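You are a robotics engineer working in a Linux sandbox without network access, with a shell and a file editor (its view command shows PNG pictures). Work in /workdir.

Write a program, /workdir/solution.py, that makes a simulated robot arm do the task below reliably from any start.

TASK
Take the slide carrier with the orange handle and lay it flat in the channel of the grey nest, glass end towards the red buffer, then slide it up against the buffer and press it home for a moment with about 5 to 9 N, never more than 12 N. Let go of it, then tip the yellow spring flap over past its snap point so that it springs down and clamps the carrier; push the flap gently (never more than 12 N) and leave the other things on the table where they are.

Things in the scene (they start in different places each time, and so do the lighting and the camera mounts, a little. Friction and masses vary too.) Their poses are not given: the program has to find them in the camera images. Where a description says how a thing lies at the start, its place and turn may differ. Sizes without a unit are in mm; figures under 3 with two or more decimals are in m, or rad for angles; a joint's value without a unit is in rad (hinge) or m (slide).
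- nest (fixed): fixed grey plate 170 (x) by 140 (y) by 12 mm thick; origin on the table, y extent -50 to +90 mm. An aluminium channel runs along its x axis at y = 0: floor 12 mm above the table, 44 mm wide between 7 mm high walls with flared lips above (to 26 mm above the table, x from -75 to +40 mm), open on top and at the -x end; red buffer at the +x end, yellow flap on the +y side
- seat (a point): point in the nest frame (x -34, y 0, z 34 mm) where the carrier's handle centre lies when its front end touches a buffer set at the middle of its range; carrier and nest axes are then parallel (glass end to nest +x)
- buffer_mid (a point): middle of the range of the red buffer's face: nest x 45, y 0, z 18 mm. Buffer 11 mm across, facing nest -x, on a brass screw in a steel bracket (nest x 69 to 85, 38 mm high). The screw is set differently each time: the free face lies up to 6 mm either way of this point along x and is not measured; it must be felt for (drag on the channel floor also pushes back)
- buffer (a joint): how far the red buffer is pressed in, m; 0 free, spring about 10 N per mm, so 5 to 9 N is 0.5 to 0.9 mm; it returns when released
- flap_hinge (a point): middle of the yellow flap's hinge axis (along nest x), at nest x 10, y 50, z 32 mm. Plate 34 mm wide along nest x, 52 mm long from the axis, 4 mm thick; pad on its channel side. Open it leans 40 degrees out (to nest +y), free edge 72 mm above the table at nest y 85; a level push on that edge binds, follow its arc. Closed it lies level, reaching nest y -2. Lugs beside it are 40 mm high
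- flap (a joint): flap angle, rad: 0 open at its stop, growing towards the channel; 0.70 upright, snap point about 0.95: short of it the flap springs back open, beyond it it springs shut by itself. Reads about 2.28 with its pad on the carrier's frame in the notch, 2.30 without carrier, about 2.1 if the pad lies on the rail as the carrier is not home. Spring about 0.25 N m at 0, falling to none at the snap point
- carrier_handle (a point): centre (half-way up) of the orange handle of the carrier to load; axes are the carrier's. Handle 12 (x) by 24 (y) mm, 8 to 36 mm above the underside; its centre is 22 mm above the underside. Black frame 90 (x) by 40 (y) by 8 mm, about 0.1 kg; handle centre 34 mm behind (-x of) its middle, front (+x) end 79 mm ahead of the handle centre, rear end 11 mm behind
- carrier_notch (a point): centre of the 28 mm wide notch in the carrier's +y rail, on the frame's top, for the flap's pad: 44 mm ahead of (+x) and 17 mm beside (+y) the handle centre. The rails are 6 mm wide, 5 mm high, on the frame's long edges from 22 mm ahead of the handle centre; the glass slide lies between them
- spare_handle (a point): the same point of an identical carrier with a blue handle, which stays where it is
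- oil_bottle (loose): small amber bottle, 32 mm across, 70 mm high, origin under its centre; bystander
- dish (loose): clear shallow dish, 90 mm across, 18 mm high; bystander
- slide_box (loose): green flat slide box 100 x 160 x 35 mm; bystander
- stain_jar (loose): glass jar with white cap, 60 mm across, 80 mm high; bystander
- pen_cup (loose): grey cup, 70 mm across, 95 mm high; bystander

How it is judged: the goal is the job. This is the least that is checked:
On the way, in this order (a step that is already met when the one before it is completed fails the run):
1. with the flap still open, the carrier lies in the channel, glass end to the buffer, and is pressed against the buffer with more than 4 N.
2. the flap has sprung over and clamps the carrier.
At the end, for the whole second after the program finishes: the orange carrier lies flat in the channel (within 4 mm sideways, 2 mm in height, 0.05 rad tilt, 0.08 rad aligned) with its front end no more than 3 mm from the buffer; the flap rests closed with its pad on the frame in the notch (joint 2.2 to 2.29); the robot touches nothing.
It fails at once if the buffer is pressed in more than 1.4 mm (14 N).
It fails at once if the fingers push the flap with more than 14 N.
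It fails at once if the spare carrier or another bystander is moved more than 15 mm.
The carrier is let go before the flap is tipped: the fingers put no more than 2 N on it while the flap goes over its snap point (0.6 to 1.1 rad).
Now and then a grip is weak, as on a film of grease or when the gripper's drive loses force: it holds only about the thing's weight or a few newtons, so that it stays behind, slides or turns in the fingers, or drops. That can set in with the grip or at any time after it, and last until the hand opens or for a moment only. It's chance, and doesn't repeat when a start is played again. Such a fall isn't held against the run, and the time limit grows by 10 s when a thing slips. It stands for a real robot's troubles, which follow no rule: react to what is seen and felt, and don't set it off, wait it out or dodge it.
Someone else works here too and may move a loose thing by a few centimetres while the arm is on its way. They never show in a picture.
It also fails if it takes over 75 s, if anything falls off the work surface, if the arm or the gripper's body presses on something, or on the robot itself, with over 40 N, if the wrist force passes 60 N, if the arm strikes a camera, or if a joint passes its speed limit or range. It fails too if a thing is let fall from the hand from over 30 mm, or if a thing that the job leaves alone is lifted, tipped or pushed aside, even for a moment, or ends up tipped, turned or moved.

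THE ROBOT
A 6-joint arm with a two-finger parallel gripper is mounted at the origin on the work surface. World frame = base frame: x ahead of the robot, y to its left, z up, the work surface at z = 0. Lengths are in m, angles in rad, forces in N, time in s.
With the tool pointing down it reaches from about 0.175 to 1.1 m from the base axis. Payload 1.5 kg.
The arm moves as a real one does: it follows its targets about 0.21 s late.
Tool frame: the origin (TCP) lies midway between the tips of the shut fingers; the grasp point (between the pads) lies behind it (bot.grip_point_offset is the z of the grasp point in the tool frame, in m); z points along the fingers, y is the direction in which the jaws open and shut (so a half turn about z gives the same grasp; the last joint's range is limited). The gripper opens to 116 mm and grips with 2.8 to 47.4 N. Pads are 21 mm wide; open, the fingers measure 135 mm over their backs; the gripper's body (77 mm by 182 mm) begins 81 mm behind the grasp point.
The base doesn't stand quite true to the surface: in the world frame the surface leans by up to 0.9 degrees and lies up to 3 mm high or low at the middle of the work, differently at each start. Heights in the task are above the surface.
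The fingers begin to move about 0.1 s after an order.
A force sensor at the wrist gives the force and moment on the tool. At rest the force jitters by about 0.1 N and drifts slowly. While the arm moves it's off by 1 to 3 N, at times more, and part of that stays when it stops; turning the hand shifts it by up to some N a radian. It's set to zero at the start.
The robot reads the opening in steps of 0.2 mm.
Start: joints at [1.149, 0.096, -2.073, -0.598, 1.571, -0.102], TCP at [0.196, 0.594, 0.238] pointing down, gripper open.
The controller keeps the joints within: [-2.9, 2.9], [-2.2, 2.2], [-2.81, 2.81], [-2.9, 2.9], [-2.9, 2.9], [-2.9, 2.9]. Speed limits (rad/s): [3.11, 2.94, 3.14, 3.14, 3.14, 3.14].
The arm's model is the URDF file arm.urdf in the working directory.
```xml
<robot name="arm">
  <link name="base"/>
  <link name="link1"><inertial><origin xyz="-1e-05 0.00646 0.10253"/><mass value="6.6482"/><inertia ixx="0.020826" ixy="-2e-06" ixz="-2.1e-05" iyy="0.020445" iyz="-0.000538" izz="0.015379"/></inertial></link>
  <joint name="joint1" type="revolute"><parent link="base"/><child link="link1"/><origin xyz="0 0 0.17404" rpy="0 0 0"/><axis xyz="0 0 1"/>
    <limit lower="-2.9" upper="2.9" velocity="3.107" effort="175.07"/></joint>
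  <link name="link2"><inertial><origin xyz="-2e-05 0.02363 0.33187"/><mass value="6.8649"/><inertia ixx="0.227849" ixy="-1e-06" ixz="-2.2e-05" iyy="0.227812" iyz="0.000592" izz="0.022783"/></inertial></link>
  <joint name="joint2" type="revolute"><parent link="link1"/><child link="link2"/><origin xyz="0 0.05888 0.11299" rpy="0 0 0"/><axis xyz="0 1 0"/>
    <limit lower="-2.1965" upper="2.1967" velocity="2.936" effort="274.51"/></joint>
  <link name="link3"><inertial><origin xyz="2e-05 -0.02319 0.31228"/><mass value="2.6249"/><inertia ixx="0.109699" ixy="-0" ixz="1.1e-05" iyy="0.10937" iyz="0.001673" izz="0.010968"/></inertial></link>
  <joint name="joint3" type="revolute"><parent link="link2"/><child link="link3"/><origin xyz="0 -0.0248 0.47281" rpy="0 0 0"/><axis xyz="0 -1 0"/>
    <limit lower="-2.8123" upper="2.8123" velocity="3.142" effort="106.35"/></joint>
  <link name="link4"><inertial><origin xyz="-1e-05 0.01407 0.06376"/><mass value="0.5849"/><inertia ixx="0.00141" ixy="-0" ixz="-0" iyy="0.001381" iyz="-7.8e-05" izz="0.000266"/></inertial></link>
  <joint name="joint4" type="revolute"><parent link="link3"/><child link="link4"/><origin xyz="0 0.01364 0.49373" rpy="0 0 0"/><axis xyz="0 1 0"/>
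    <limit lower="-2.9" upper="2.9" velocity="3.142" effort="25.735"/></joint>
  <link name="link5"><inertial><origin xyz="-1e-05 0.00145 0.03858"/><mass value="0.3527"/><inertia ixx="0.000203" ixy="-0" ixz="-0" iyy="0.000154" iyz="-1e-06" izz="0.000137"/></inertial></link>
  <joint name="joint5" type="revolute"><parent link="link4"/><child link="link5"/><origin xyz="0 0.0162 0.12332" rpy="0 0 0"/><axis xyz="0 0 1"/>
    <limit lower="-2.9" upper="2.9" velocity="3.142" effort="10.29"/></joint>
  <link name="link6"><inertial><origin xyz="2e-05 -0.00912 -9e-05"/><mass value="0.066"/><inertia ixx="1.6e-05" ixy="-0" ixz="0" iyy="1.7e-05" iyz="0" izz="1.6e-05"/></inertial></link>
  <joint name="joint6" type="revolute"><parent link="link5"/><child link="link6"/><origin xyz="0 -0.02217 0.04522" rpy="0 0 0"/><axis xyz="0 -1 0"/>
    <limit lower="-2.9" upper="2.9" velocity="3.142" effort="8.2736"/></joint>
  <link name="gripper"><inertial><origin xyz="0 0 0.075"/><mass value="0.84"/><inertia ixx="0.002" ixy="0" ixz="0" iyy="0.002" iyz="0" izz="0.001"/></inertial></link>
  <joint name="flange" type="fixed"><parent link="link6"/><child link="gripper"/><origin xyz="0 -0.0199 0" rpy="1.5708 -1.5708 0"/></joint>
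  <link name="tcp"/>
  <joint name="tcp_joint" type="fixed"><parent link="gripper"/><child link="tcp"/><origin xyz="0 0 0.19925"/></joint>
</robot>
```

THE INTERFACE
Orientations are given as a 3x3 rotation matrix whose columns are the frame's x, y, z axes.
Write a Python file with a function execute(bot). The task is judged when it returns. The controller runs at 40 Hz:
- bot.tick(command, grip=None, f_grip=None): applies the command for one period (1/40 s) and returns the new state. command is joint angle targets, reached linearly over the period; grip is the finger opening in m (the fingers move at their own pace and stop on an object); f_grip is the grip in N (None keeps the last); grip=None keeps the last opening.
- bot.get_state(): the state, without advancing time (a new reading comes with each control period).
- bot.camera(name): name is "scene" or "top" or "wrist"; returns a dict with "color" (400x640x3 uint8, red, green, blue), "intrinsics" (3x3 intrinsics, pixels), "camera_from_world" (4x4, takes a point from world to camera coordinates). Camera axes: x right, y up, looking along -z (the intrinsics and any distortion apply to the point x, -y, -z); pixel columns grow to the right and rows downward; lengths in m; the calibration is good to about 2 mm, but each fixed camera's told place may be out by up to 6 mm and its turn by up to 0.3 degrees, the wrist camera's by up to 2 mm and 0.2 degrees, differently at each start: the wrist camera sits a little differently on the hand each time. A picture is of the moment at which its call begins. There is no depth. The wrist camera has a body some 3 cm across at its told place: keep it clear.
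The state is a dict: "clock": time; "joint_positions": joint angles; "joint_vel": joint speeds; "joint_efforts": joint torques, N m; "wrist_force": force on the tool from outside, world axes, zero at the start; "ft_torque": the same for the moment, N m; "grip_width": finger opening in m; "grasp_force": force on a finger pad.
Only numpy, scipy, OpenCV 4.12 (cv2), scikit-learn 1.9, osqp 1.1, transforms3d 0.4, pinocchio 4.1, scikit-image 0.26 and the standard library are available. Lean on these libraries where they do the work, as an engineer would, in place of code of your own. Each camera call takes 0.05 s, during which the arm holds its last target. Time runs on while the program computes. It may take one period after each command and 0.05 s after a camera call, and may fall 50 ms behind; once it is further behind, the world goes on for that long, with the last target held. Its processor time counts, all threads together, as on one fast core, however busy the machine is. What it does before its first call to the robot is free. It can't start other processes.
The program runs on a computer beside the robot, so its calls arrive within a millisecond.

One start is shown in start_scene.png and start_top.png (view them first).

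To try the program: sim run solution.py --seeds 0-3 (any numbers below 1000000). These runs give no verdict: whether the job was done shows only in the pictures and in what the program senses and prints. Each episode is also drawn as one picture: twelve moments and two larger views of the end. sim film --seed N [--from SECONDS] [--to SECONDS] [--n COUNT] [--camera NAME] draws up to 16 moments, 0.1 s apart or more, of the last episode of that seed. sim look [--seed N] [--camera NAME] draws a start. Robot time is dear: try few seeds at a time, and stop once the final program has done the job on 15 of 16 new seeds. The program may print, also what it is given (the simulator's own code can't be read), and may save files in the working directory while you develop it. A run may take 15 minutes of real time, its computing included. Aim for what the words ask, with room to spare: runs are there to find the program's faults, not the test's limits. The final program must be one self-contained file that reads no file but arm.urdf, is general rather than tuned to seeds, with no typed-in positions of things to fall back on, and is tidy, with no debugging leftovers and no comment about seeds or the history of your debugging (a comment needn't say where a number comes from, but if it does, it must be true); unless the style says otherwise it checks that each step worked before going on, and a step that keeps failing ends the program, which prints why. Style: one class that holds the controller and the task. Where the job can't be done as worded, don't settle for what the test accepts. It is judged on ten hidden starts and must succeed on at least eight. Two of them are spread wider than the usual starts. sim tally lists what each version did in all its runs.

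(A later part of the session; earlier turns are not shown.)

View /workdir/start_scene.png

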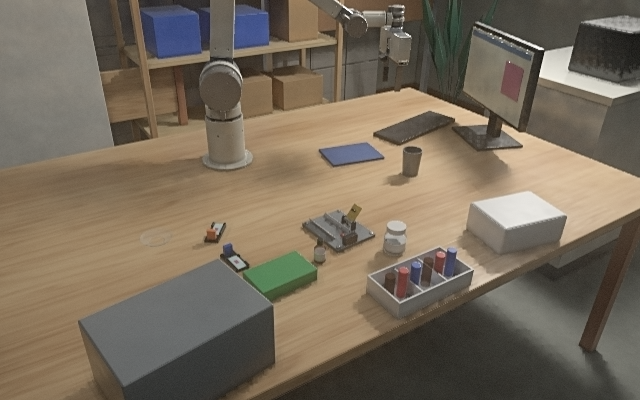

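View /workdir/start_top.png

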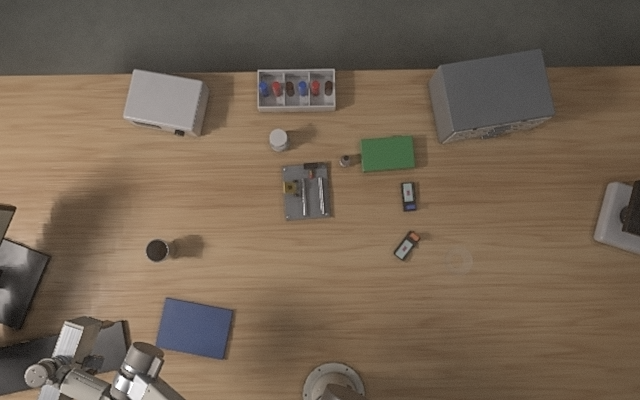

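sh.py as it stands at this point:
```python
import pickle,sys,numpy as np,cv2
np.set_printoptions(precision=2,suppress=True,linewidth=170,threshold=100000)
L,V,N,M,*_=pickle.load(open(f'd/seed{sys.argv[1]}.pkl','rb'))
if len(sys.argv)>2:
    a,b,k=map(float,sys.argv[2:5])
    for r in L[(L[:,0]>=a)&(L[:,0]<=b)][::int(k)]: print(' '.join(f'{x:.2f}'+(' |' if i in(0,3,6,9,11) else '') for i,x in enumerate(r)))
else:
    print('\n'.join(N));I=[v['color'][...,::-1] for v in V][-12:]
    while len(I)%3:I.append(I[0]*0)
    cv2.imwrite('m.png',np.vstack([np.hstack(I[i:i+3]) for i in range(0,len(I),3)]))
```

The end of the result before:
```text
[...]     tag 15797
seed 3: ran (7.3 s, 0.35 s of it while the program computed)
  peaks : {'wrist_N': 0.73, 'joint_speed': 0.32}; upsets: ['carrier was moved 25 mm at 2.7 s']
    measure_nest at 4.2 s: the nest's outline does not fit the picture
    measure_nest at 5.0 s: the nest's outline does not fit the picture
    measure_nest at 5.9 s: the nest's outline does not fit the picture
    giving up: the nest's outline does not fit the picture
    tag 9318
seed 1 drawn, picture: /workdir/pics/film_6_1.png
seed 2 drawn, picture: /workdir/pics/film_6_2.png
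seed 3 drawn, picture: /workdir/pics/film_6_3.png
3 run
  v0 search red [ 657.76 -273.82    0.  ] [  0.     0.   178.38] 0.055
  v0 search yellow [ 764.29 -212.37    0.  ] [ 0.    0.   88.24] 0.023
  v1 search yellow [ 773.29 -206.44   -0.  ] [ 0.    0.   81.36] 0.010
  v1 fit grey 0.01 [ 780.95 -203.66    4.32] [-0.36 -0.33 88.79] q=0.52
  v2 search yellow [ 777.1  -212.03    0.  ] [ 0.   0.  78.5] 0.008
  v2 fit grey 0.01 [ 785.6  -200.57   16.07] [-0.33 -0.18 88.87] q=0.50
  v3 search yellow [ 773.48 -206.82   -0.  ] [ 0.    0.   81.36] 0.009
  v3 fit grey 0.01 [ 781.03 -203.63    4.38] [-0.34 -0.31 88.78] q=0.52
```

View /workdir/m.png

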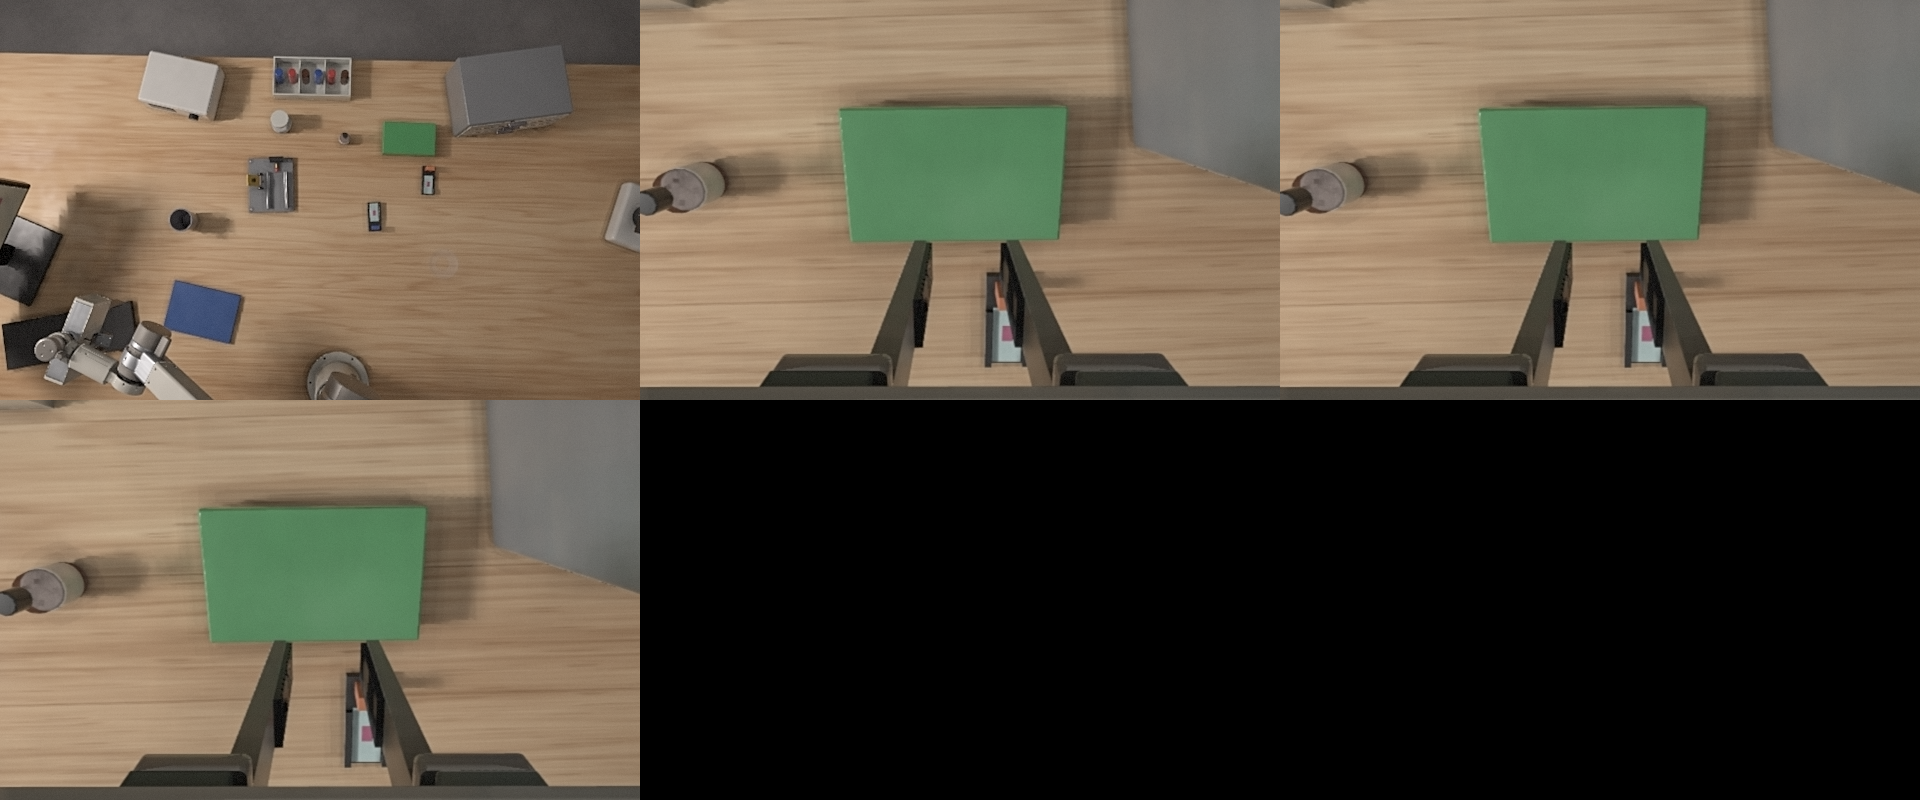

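```bash
cd /workdir; python sh.py 2;  python sh.py 2 12.5 27 5; mkdir -p tops; for s in $(seq 0 47); do f=$(sim look --seed $s --camera top | awk '{print $2}'); cp $f tops/$s.png; done; ls tops | wc -l
```

View /workdir/m.png

```text
  v0 search red [ 496.4  -194.13   12.  ] [ 0.    0.   20.44] 0.068
  v0 search yellow [475.89  38.81   0.  ] [  0.     0.   -15.27] 0.024
  v1 search yellow [475.28  42.23  -0.  ] [  0.     0.   -14.12] 0.032
  v1 fit grey 0.01 [472.8   40.59  -3.18] [ -0.09   0.1  -14.19] q=1.00
reach_handle 3.02 side 1
measure_carrier 4.70 side 1
  v2 search red [ 514.73 -203.28   -0.  ] [ 0.   0.  19.1] 0.063
  v2 fit dark 0.005 [ 515.21 -204.13   -5.36] [-0.29 -0.02 20.32] q=1.00
  in nest [ 101.1  -226.85   -2.69] [-0.17 -0.17 34.51]
measure_carrier 5.97 side 1
  v3 search red [ 515.09 -200.86    0.  ] [ 0.   0.  19.1] 0.058
  v3 fit dark 0.005 [ 514.98 -204.15   -4.66] [-0.39 -0.06 20.26] q=0.99
  in nest [ 100.88 -226.93   -1.99] [-0.25 -0.24 34.45]
measure_carrier 7.40 side 1
  v4 search red [ 515.04 -200.87    0.  ] [ 0.    0.   18.91] 0.053
  v4 fit dark 0.005 [ 514.93 -204.35   -4.62] [-0.46 -0.11 20.3 ] q=0.93
  in nest [ 100.89 -227.13   -1.95] [-0.31 -0.29 34.49]
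pick 7.40 side 1
measure_in_hand 9.00 side 1
  v5 fit dark 0.005 [ 517.19 -205.75   13.61] [-0.58  0.04 20.36] q=0.98
  inhand [ 0.49 -0.88 -0.33] [-0.05  0.07  0.11]
carry 9.00 side 1
carry_height 9.00 side 1
  v5 search red [ 496.95 -196.18    0.  ] [ 0.    0.   20.44] 0.067
  v5 search blue [ 561.28 -295.59    0.  ] [ 0.    0.   -2.67] 0.044
  -> 0.052000000000000005
measure_in_hand 12.10 side 1
  v6 fit dark 0.005 [407.77  57.66  37.71] [ -0.1    0.17 -14.36] q=0.71
  v6 fit dark 0.3 [414.2   48.56  27.12] [  7.71   1.4  -16.47] q=0.49
  inhand [ 0.34 -0.31  0.45] [-0.07  0.14 -0.06]
  v6 fit grey 0.002 [472.83  40.28  -2.02] [ -0.11   0.05 -14.22] q=0.93
lay 12.10 side 1
slide 15.60 side 1
  -> 0.8112003493838433
press 22.05 side 1
let_go 26.07 side 1
measure_carrier 28.48 side 1
  v7 search red [438.52  44.8    0.  ] [  0.     0.   -14.51] 0.061
  v7 fit dark 0.005 [440.88  48.94  10.53] [ -0.2    0.06 -14.21] q=0.86
  in nest [-33.07   0.54  12.62] [-0.09 -0.01  0.01]
tip_flap 28.48 side 1
measure_flap 38.00 side 1
  v8 fit grey 0.002 [472.46  40.56  -3.12] [ -0.14   0.01 -14.15] q=1.00
  -> 2.16
tip_flap 38.75 side 1
measure_flap 48.12 side 1
  v9 fit grey 0.002 [472.43  40.55  -3.12] [ -0.14   0.   -14.18] q=1.00
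  -> 2.16
tip_flap 48.88 side 1
measure_flap 58.25 side 1
  v10 fit grey 0.002 [472.43  40.54  -3.13] [ -0.14   0.01 -14.2 ] q=1.00
  -> 2.16
12.50 | -67.49 1.17 54.90 | -67.62 1.17 55.20 | -0.02 -0.12 -0.03 | 11.93 35.00 | 0.01 0.03 -0.01
12.62 | -67.18 1.12 53.69 | -67.59 1.18 55.03 | -0.10 -0.22 0.02 | 11.93 35.00 | -0.00 0.04 -0.00
12.75 | -66.57 1.03 51.29 | -67.57 1.19 54.20 | 0.30 -0.02 0.39 | 11.93 35.00 | -0.00 0.03 0.00
12.88 | -65.70 0.91 47.83 | -67.69 1.16 52.16 | -0.45 0.63 0.56 | 11.93 35.00 | 0.00 0.01 0.01
13.00 | -64.66 0.76 43.72 | -68.01 1.09 48.82 | -0.09 -0.11 -0.03 | 11.93 35.00 | -0.00 0.02 0.01
13.12 | -63.59 0.60 39.50 | -68.52 0.97 44.49 | 0.10 0.37 0.30 | 11.93 35.00 | 0.01 0.02 -0.00
13.25 | -62.63 0.46 35.72 | -68.09 1.07 40.19 | -0.45 0.33 -0.12 | 11.93 35.00 | -0.01 0.04 -0.00
13.38 | -61.91 0.36 32.87 | -65.20 1.16 37.12 | 0.15 0.08 -0.63 | 11.93 35.00 | -0.01 0.01 -0.00
13.50 | -61.48 0.30 31.19 | -63.21 0.82 34.27 | -0.00 0.01 -0.06 | 11.93 35.00 | -0.00 0.02 -0.00
13.62 | -61.33 0.27 30.59 | -62.28 0.41 32.11 | -0.28 -0.45 -0.01 | 11.93 35.00 | 0.00 0.02 0.01
13.75 | -61.12 0.27 30.46 | -61.73 0.25 31.04 | -0.12 0.01 -0.36 | 11.93 35.00 | 0.00 0.04 0.00
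13.88 | -60.62 0.27 30.21 | -61.32 0.24 30.74 | -0.06 -0.02 -0.28 | 11.93 35.00 | -0.00 0.03 0.01
14.00 | -60.12 0.27 29.96 | -60.82 0.27 30.53 | -0.16 0.04 -0.13 | 11.93 35.00 | -0.01 0.03 -0.00
14.12 | -59.62 0.27 29.71 | -60.32 0.28 30.24 | 0.05 0.09 -0.18 | 11.93 35.00 | -0.02 0.02 -0.01
14.25 | -59.12 0.27 29.46 | -59.86 0.27 29.91 | -0.18 0.12 -0.17 | 11.93 35.00 | -0.00 0.02 -0.01
14.38 | -58.62 0.27 29.21 | -59.39 0.27 29.62 | -0.05 0.06 -0.23 | 11.93 35.00 | 0.00 0.03 -0.00
14.50 | -58.12 0.27 28.96 | -58.90 0.27 29.36 | -0.18 0.02 -0.09 | 11.93 35.00 | 0.00 0.03 0.01
14.62 | -57.62 0.27 28.71 | -58.40 0.27 29.11 | -0.32 0.26 0.09 | 11.93 35.00 | 0.01 0.03 0.00
14.75 | -57.12 0.27 28.46 | -57.91 0.27 28.85 | -0.11 0.15 0.04 | 11.93 35.00 | -0.01 0.03 -0.00
14.88 | -56.62 0.27 28.21 | -57.42 0.27 28.60 | -0.28 0.12 -0.25 | 11.93 35.00 | -0.00 0.03 0.00
15.00 | -56.12 0.27 27.96 | -56.91 0.27 28.35 | -0.45 -0.01 -0.04 | 11.93 35.00 | -0.00 0.03 0.01
15.12 | -55.62 0.27 27.71 | -56.41 0.27 28.10 | -0.65 0.34 0.07 | 11.93 35.00 | 0.00 0.02 0.00
15.25 | -55.12 0.27 27.46 | -55.91 0.28 27.85 | -0.56 0.21 -0.08 | 11.93 35.00 | -0.01 0.02 -0.00
15.38 | -54.62 0.27 27.21 | -55.34 0.28 27.65 | -0.71 0.33 0.67 | 11.93 35.00 | 0.00 0.02 0.00
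15.50 | -54.12 0.27 27.16 | -54.59 0.35 27.57 | -1.11 -0.02 2.77 | 11.93 35.00 | 0.02 0.11 0.01
15.62 | -53.59 0.27 27.37 | -53.91 0.41 27.56 | -1.42 0.02 4.12 | 11.93 35.00 | 0.07 0.19 0.02
15.75 | -52.97 0.27 27.40 | -53.49 0.38 27.59 | -0.54 0.24 0.73 | 11.93 35.00 | 0.01 0.04 0.01
15.88 | -52.34 0.27 27.38 | -52.91 0.35 27.69 | -0.60 0.27 0.18 | 11.93 35.00 | 0.00 0.03 -0.00
16.00 | -51.72 0.27 27.35 | -52.02 0.42 27.87 | -0.30 0.01 0.07 | 11.93 35.00 | -0.01 0.03 0.00
16.12 | -51.09 0.27 27.32 | -51.21 0.46 27.98 | -0.52 0.22 0.20 | 11.93 35.00 | -0.00 0.01 0.00
16.25 | -50.47 0.27 27.29 | -51.08 0.35 27.60 | -0.28 -0.01 0.14 | 11.93 35.00 | -0.01 0.03 -0.00
16.38 | -49.84 0.27 27.28 | -50.46 0.36 27.57 | -0.41 0.04 1.44 | 11.93 35.00 | 0.02 0.08 0.01
16.50 | -49.22 0.27 27.28 | -49.82 0.38 27.56 | -0.66 -0.06 2.05 | 11.93 35.00 | 0.04 0.13 0.01
16.62 | -48.59 0.27 27.31 | -49.22 0.38 27.55 | -1.13 0.09 3.13 | 11.93 35.00 | 0.06 0.15 0.02
16.75 | -47.97 0.27 27.37 | -48.63 0.37 27.55 | -1.40 -0.18 3.85 | 11.93 35.00 | 0.07 0.19 0.00
16.88 | -47.34 0.27 27.44 | -48.07 0.36 27.54 | -1.38 -0.21 4.35 | 11.93 35.00 | 0.08 0.19 0.01
17.00 | -46.72 0.27 27.52 | -47.53 0.34 27.54 | -1.22 -0.16 4.25 | 11.93 35.00 | 0.08 0.18 0.01
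17.12 | -46.09 0.27 27.59 | -46.99 0.31 27.55 | -1.43 0.26 3.89 | 11.93 35.00 | 0.09 0.16 0.01
17.25 | -45.47 0.27 27.65 | -46.45 0.28 27.55 | -1.30 0.19 3.46 | 11.93 35.00 | 0.08 0.11 0.01
17.38 | -44.84 0.27 27.70 | -45.91 0.26 27.56 | -1.29 0.39 2.98 | 11.93 35.00 | 0.06 0.07 0.00
17.50 | -44.22 0.27 27.73 | -45.34 0.23 27.56 | -0.86 -0.16 1.95 | 11.93 35.00 | 0.04 0.04 0.02
17.62 | -43.59 0.27 27.75 | -44.75 0.22 27.58 | -0.63 -0.12 1.94 | 11.93 35.00 | 0.03 0.02 -0.00
17.75 | -43.03 0.27 27.76 | -44.13 0.22 27.60 | -0.77 -0.20 1.09 | 11.93 35.00 | 0.01 0.01 0.00
17.88 | -42.72 0.27 27.75 | -43.52 0.23 27.63 | -0.72 0.05 1.13 | 11.93 35.00 | 0.01 0.01 0.01
18.00 | -42.41 0.27 27.74 | -43.07 0.23 27.65 | -0.67 -0.08 0.92 | 11.93 35.00 | 0.01 0.01 0.01
18.12 | -42.09 0.27 27.73 | -42.74 0.24 27.65 | -0.51 0.13 0.70 | 11.93 35.00 | 0.00 0.02 0.01
18.25 | -41.78 0.27 27.72 | -42.39 0.24 27.66 | -0.32 0.13 0.73 | 11.93 35.00 | 0.01 0.02 0.00
18.38 | -41.47 0.27 27.70 | -42.05 0.25 27.67 | -0.31 0.12 0.61 | 11.93 35.00 | 0.01 0.02 0.01
18.50 | -41.16 0.27 27.69 | -41.71 0.26 27.67 | -0.48 0.38 0.43 | 11.93 35.00 | 0.01 0.01 0.00
18.62 | -40.84 0.27 27.66 | -41.37 0.26 27.67 | -0.47 0.15 0.36 | 11.93 35.00 | 0.01 0.03 0.00
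18.75 | -40.53 0.27 27.64 | -41.04 0.26 27.67 | -0.36 0.22 0.47 | 11.93 35.00 | -0.00 0.02 0.01
18.88 | -40.22 0.27 27.62 | -40.72 0.27 27.65 | -0.41 0.22 0.39 | 11.93 35.00 | 0.00 0.02 0.00
19.00 | -39.91 0.27 27.60 | -40.39 0.28 27.64 | -0.53 0.34 0.36 | 11.93 35.00 | -0.00 0.02 0.00
19.12 | -39.59 0.27 27.57 | -40.05 0.28 27.63 | -0.48 0.11 0.61 | 11.93 35.00 | 0.01 0.01 -0.00
19.25 | -39.28 0.27 27.56 | -39.74 0.28 27.61 | -0.63 0.11 0.81 | 11.93 35.00 | 0.01 0.02 0.01
19.38 | -38.97 0.27 27.55 | -39.42 0.28 27.60 | -0.65 0.19 0.75 | 11.93 35.00 | 0.01 0.02 0.01
19.50 | -38.66 0.27 27.53 | -39.10 0.28 27.59 | -0.55 0.17 0.89 | 11.93 35.00 | 0.01 0.02 0.01
19.62 | -38.34 0.27 27.52 | -38.78 0.28 27.58 | -0.72 0.02 0.97 | 11.93 35.00 | 0.00 0.03 0.01
19.75 | -38.03 0.27 27.52 | -38.47 0.29 27.57 | -0.79 -0.01 1.29 | 11.93 35.00 | 0.02 0.02 0.01
19.88 | -37.72 0.27 27.52 | -38.15 0.29 27.57 | -0.86 0.03 1.33 | 11.93 35.00 | 0.02 0.02 0.00
20.00 | -37.41 0.27 27.52 | -37.84 0.29 27.56 | -0.73 -0.03 1.45 | 11.93 35.00 | 0.02 0.02 0.01
20.12 | -37.09 0.27 27.53 | -37.54 0.29 27.56 | -0.80 0.06 1.42 | 11.93 35.00 | 0.02 0.04 0.00
20.25 | -36.78 0.27 27.53 | -37.23 0.28 27.55 | -0.79 0.18 1.49 | 11.93 35.00 | 0.02 0.04 0.00
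20.38 | -36.47 0.27 27.54 | -36.92 0.28 27.56 | -0.81 -0.04 1.52 | 11.93 35.00 | 0.01 0.03 0.01
20.50 | -36.16 0.27 27.54 | -36.63 0.28 27.55 | -0.86 0.13 1.67 | 11.93 35.00 | 0.03 0.03 0.01
20.62 | -35.84 0.27 27.55 | -36.32 0.28 27.56 | -0.89 0.12 1.58 | 11.93 35.00 | 0.02 0.03 0.01
20.75 | -35.53 0.27 27.56 | -36.02 0.28 27.55 | -0.79 0.17 1.63 | 11.93 35.00 | 0.03 0.03 0.00
20.88 | -35.22 0.27 27.57 | -35.71 0.28 27.55 | -0.83 -0.10 1.64 | 11.93 35.00 | 0.03 0.02 0.00
21.00 | -34.91 0.27 27.58 | -35.42 0.27 27.55 | -0.74 0.03 1.69 | 11.93 35.00 | 0.02 0.02 0.00
21.12 | -34.59 0.27 27.59 | -35.11 0.27 27.55 | -0.77 0.17 1.54 | 11.93 35.00 | 0.02 0.03 0.01
21.25 | -34.28 0.27 27.59 | -34.80 0.27 27.56 | -1.07 0.14 1.46 | 11.93 35.00 | 0.03 0.01 0.00
21.38 | -33.97 0.27 27.59 | -34.49 0.26 27.57 | -0.81 0.21 1.37 | 11.93 35.00 | 0.02 0.02 0.01
21.50 | -33.66 0.27 27.59 | -34.18 0.26 27.57 | -0.66 0.12 1.28 | 11.93 35.00 | 0.02 0.02 0.01
21.62 | -33.34 0.27 27.59 | -33.86 0.26 27.57 | -0.85 0.06 1.27 | 11.93 35.00 | 0.00 0.02 -0.00
21.75 | -33.03 0.27 27.59 | -33.55 0.26 27.57 | -0.72 -0.05 1.35 | 11.93 35.00 | 0.02 0.01 0.00
21.88 | -32.72 0.27 27.59 | -33.25 0.26 27.57 | -0.49 -0.24 1.35 | 11.93 35.00 | 0.01 0.05 0.01
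22.00 | -32.41 0.27 27.61 | -33.10 0.26 27.53 | -2.42 -0.40 3.59 | 11.93 35.00 | 0.00 0.41 -0.00
22.12 | -32.17 0.27 27.69 | -32.97 0.26 27.51 | -4.17 -0.54 5.82 | 11.93 35.00 | -0.02 0.75 -0.01
22.25 | -32.03 0.27 27.83 | -32.85 0.28 27.50 | -5.54 -0.94 7.40 | 11.93 35.00 | -0.07 1.01 -0.02
22.38 | -31.95 0.26 27.99 | -32.82 0.28 27.49 | -6.20 -0.91 8.52 | 11.93 35.01 | -0.06 1.13 -0.02
22.50 | -31.89 0.25 28.19 | -32.77 0.29 27.48 | -6.97 -1.08 9.92 | 11.93 35.01 | -0.08 1.25 -0.03
22.62 | -31.87 0.22 28.42 | -32.75 0.29 27.48 | -7.68 -1.24 11.74 | 11.93 35.01 | -0.09 1.44 -0.03
22.75 | -31.87 0.20 28.67 | -32.73 0.29 27.47 | -8.47 -1.16 13.76 | 11.93 35.01 | -0.06 1.51 -0.04
22.88 | -31.92 0.17 28.92 | -32.73 0.29 27.46 | -9.42 -1.30 16.50 | 11.93 35.01 | -0.10 1.74 -0.03
23.00 | -31.99 0.14 29.17 | -32.71 0.29 27.46 | -10.02 -1.35 18.80 | 11.93 35.02 | -0.09 1.87 -0.05
23.12 | -32.09 0.11 29.42 | -32.71 0.29 27.46 | -10.38 -1.32 20.79 | 11.93 35.02 | -0.10 1.92 -0.05
23.25 | -32.21 0.08 29.67 | -32.72 0.29 27.45 | -10.60 -1.33 22.63 | 11.93 35.02 | -0.11 1.97 -0.04
23.38 | -32.24 0.06 29.92 | -32.73 0.28 27.47 | -4.70 -0.06 11.94 | 11.93 35.03 | 0.16 0.65 -0.04
23.50 | -32.07 0.06 30.13 | -32.83 0.24 27.49 | -3.18 0.36 8.00 | 11.93 35.04 | 0.23 0.27 -0.00
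23.62 | -31.85 0.06 30.27 | -32.96 0.18 27.53 | -2.22 0.60 5.94 | 11.93 35.05 | 0.25 0.06 0.02
23.75 | -31.60 0.06 30.38 | -33.07 0.10 27.76 | -1.17 0.93 3.62 | 11.93 35.01 | 0.25 -0.00 0.05
23.88 | -31.35 0.07 30.39 | -33.11 -0.08 28.38 | -0.67 -0.22 -0.05 | 11.93 35.00 | 0.01 0.19 0.00
24.00 | -31.11 0.07 30.35 | -32.90 -0.09 29.00 | -2.59 -0.20 -0.61 | 11.93 35.01 | -0.01 0.62 0.01
24.12 | -30.89 0.07 30.30 | -32.78 -0.07 29.26 | -3.33 -0.02 -0.88 | 11.93 35.02 | -0.03 0.84 -0.00
24.25 | -30.70 0.07 30.24 | -32.77 -0.09 29.29 | -3.60 0.07 -0.93 | 11.93 35.02 | -0.00 0.88 0.00
24.38 | -30.54 0.07 30.19 | -32.47 -0.04 29.40 | -5.88 -0.37 -1.44 | 11.93 35.04 | -0.08 1.49 -0.02
24.50 | -30.47 0.07 30.11 | -32.44 -0.05 29.41 | -6.31 -0.39 -1.60 | 11.93 35.05 | -0.09 1.56 -0.02
24.62 | -30.41 0.07 30.04 | -32.43 -0.07 29.41 | -6.38 -0.27 -1.58 | 11.93 35.04 | -0.07 1.57 -0.02
24.75 | -30.35 0.07 29.97 | -32.42 -0.07 29.41 | -6.46 -0.22 -1.63 | 11.93 35.04 | -0.05 1.57 -0.01
24.88 | -30.29 0.07 29.90 | -32.42 -0.08 29.41 | -6.44 -0.19 -1.59 | 11.93 35.04 | -0.04 1.58 -0.01
25.00 | -30.23 0.07 29.82 | -32.42 -0.08 29.41 | -6.47 -0.07 -1.56 | 11.93 35.04 | -0.03 1.57 -0.01
25.12 | -30.17 0.07 29.75 | -32.42 -0.09 29.41 | -6.41 -0.02 -1.58 | 11.93 35.04 | -0.02 1.58 0.00
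25.25 | -30.11 0.07 29.68 | -32.42 -0.09 29.41 | -6.55 -0.02 -1.66 | 11.93 35.04 | -0.02 1.59 0.01
25.38 | -30.05 0.07 29.60 | -32.41 -0.10 29.41 | -6.55 0.02 -1.68 | 11.93 35.04 | -0.01 1.60 0.00
25.50 | -30.03 0.07 29.52 | -32.21 -0.06 29.49 | -8.36 -0.35 -2.00 | 11.93 35.07 | -0.09 2.01 -0.01
25.62 | -30.06 0.07 29.44 | -32.21 -0.06 29.49 | -8.29 -0.34 -2.03 | 11.93 35.07 | -0.09 2.00 -0.02
25.75 | -30.08 0.07 29.36 | -32.22 -0.06 29.48 | -8.33 -0.33 -2.01 | 11.93 35.07 | -0.09 2.00 -0.01
25.88 | -30.10 0.07 29.28 | -32.22 -0.06 29.48 | -8.28 -0.34 -1.99 | 11.93 35.07 | -0.09 2.00 -0.01
26.00 | -30.12 0.07 29.19 | -32.21 -0.06 29.49 | -8.25 -0.36 -2.04 | 11.93 35.07 | -0.08 2.00 -0.01
26.12 | -30.13 0.07 29.14 | -32.22 -0.06 29.48 | -8.26 -0.36 -2.06 | 11.93 35.07 | -0.07 2.00 -0.01
26.25 | -30.13 0.07 29.14 | -32.22 -0.06 29.48 | -8.28 -0.34 -2.00 | 11.93 35.07 | -0.08 2.01 -0.01
26.38 | -30.13 0.07 29.14 | -31.72 0.04 29.73 | -8.48 -0.19 1.62 | 12.82 4.13 | -0.05 1.77 -0.01
26.50 | -30.13 0.07 29.14 | -31.43 0.10 29.86 | -7.49 -0.24 1.40 | 13.70 3.57 | -0.06 1.54 -0.02
26.62 | -30.13 0.07 29.14 | -31.13 0.16 30.00 | -6.71 -0.41 1.27 | 14.37 3.16 | -0.06 1.36 -0.02
26.75 | -30.13 0.07 29.14 | -30.83 0.21 30.13 | -5.94 -0.66 1.10 | 15.03 2.73 | -0.06 1.18 -0.02
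26.88 | -30.13 0.07 29.14 | -29.30 0.41 30.85 | -0.48 -0.43 0.62 | 23.43 0.00 | -0.00 0.00 -0.00
27.00 | -30.13 0.07 29.14 | -27.71 0.72 31.72 | -0.51 -0.12 0.81 | 33.15 0.00 | -0.00 -0.00 0.01
48
```

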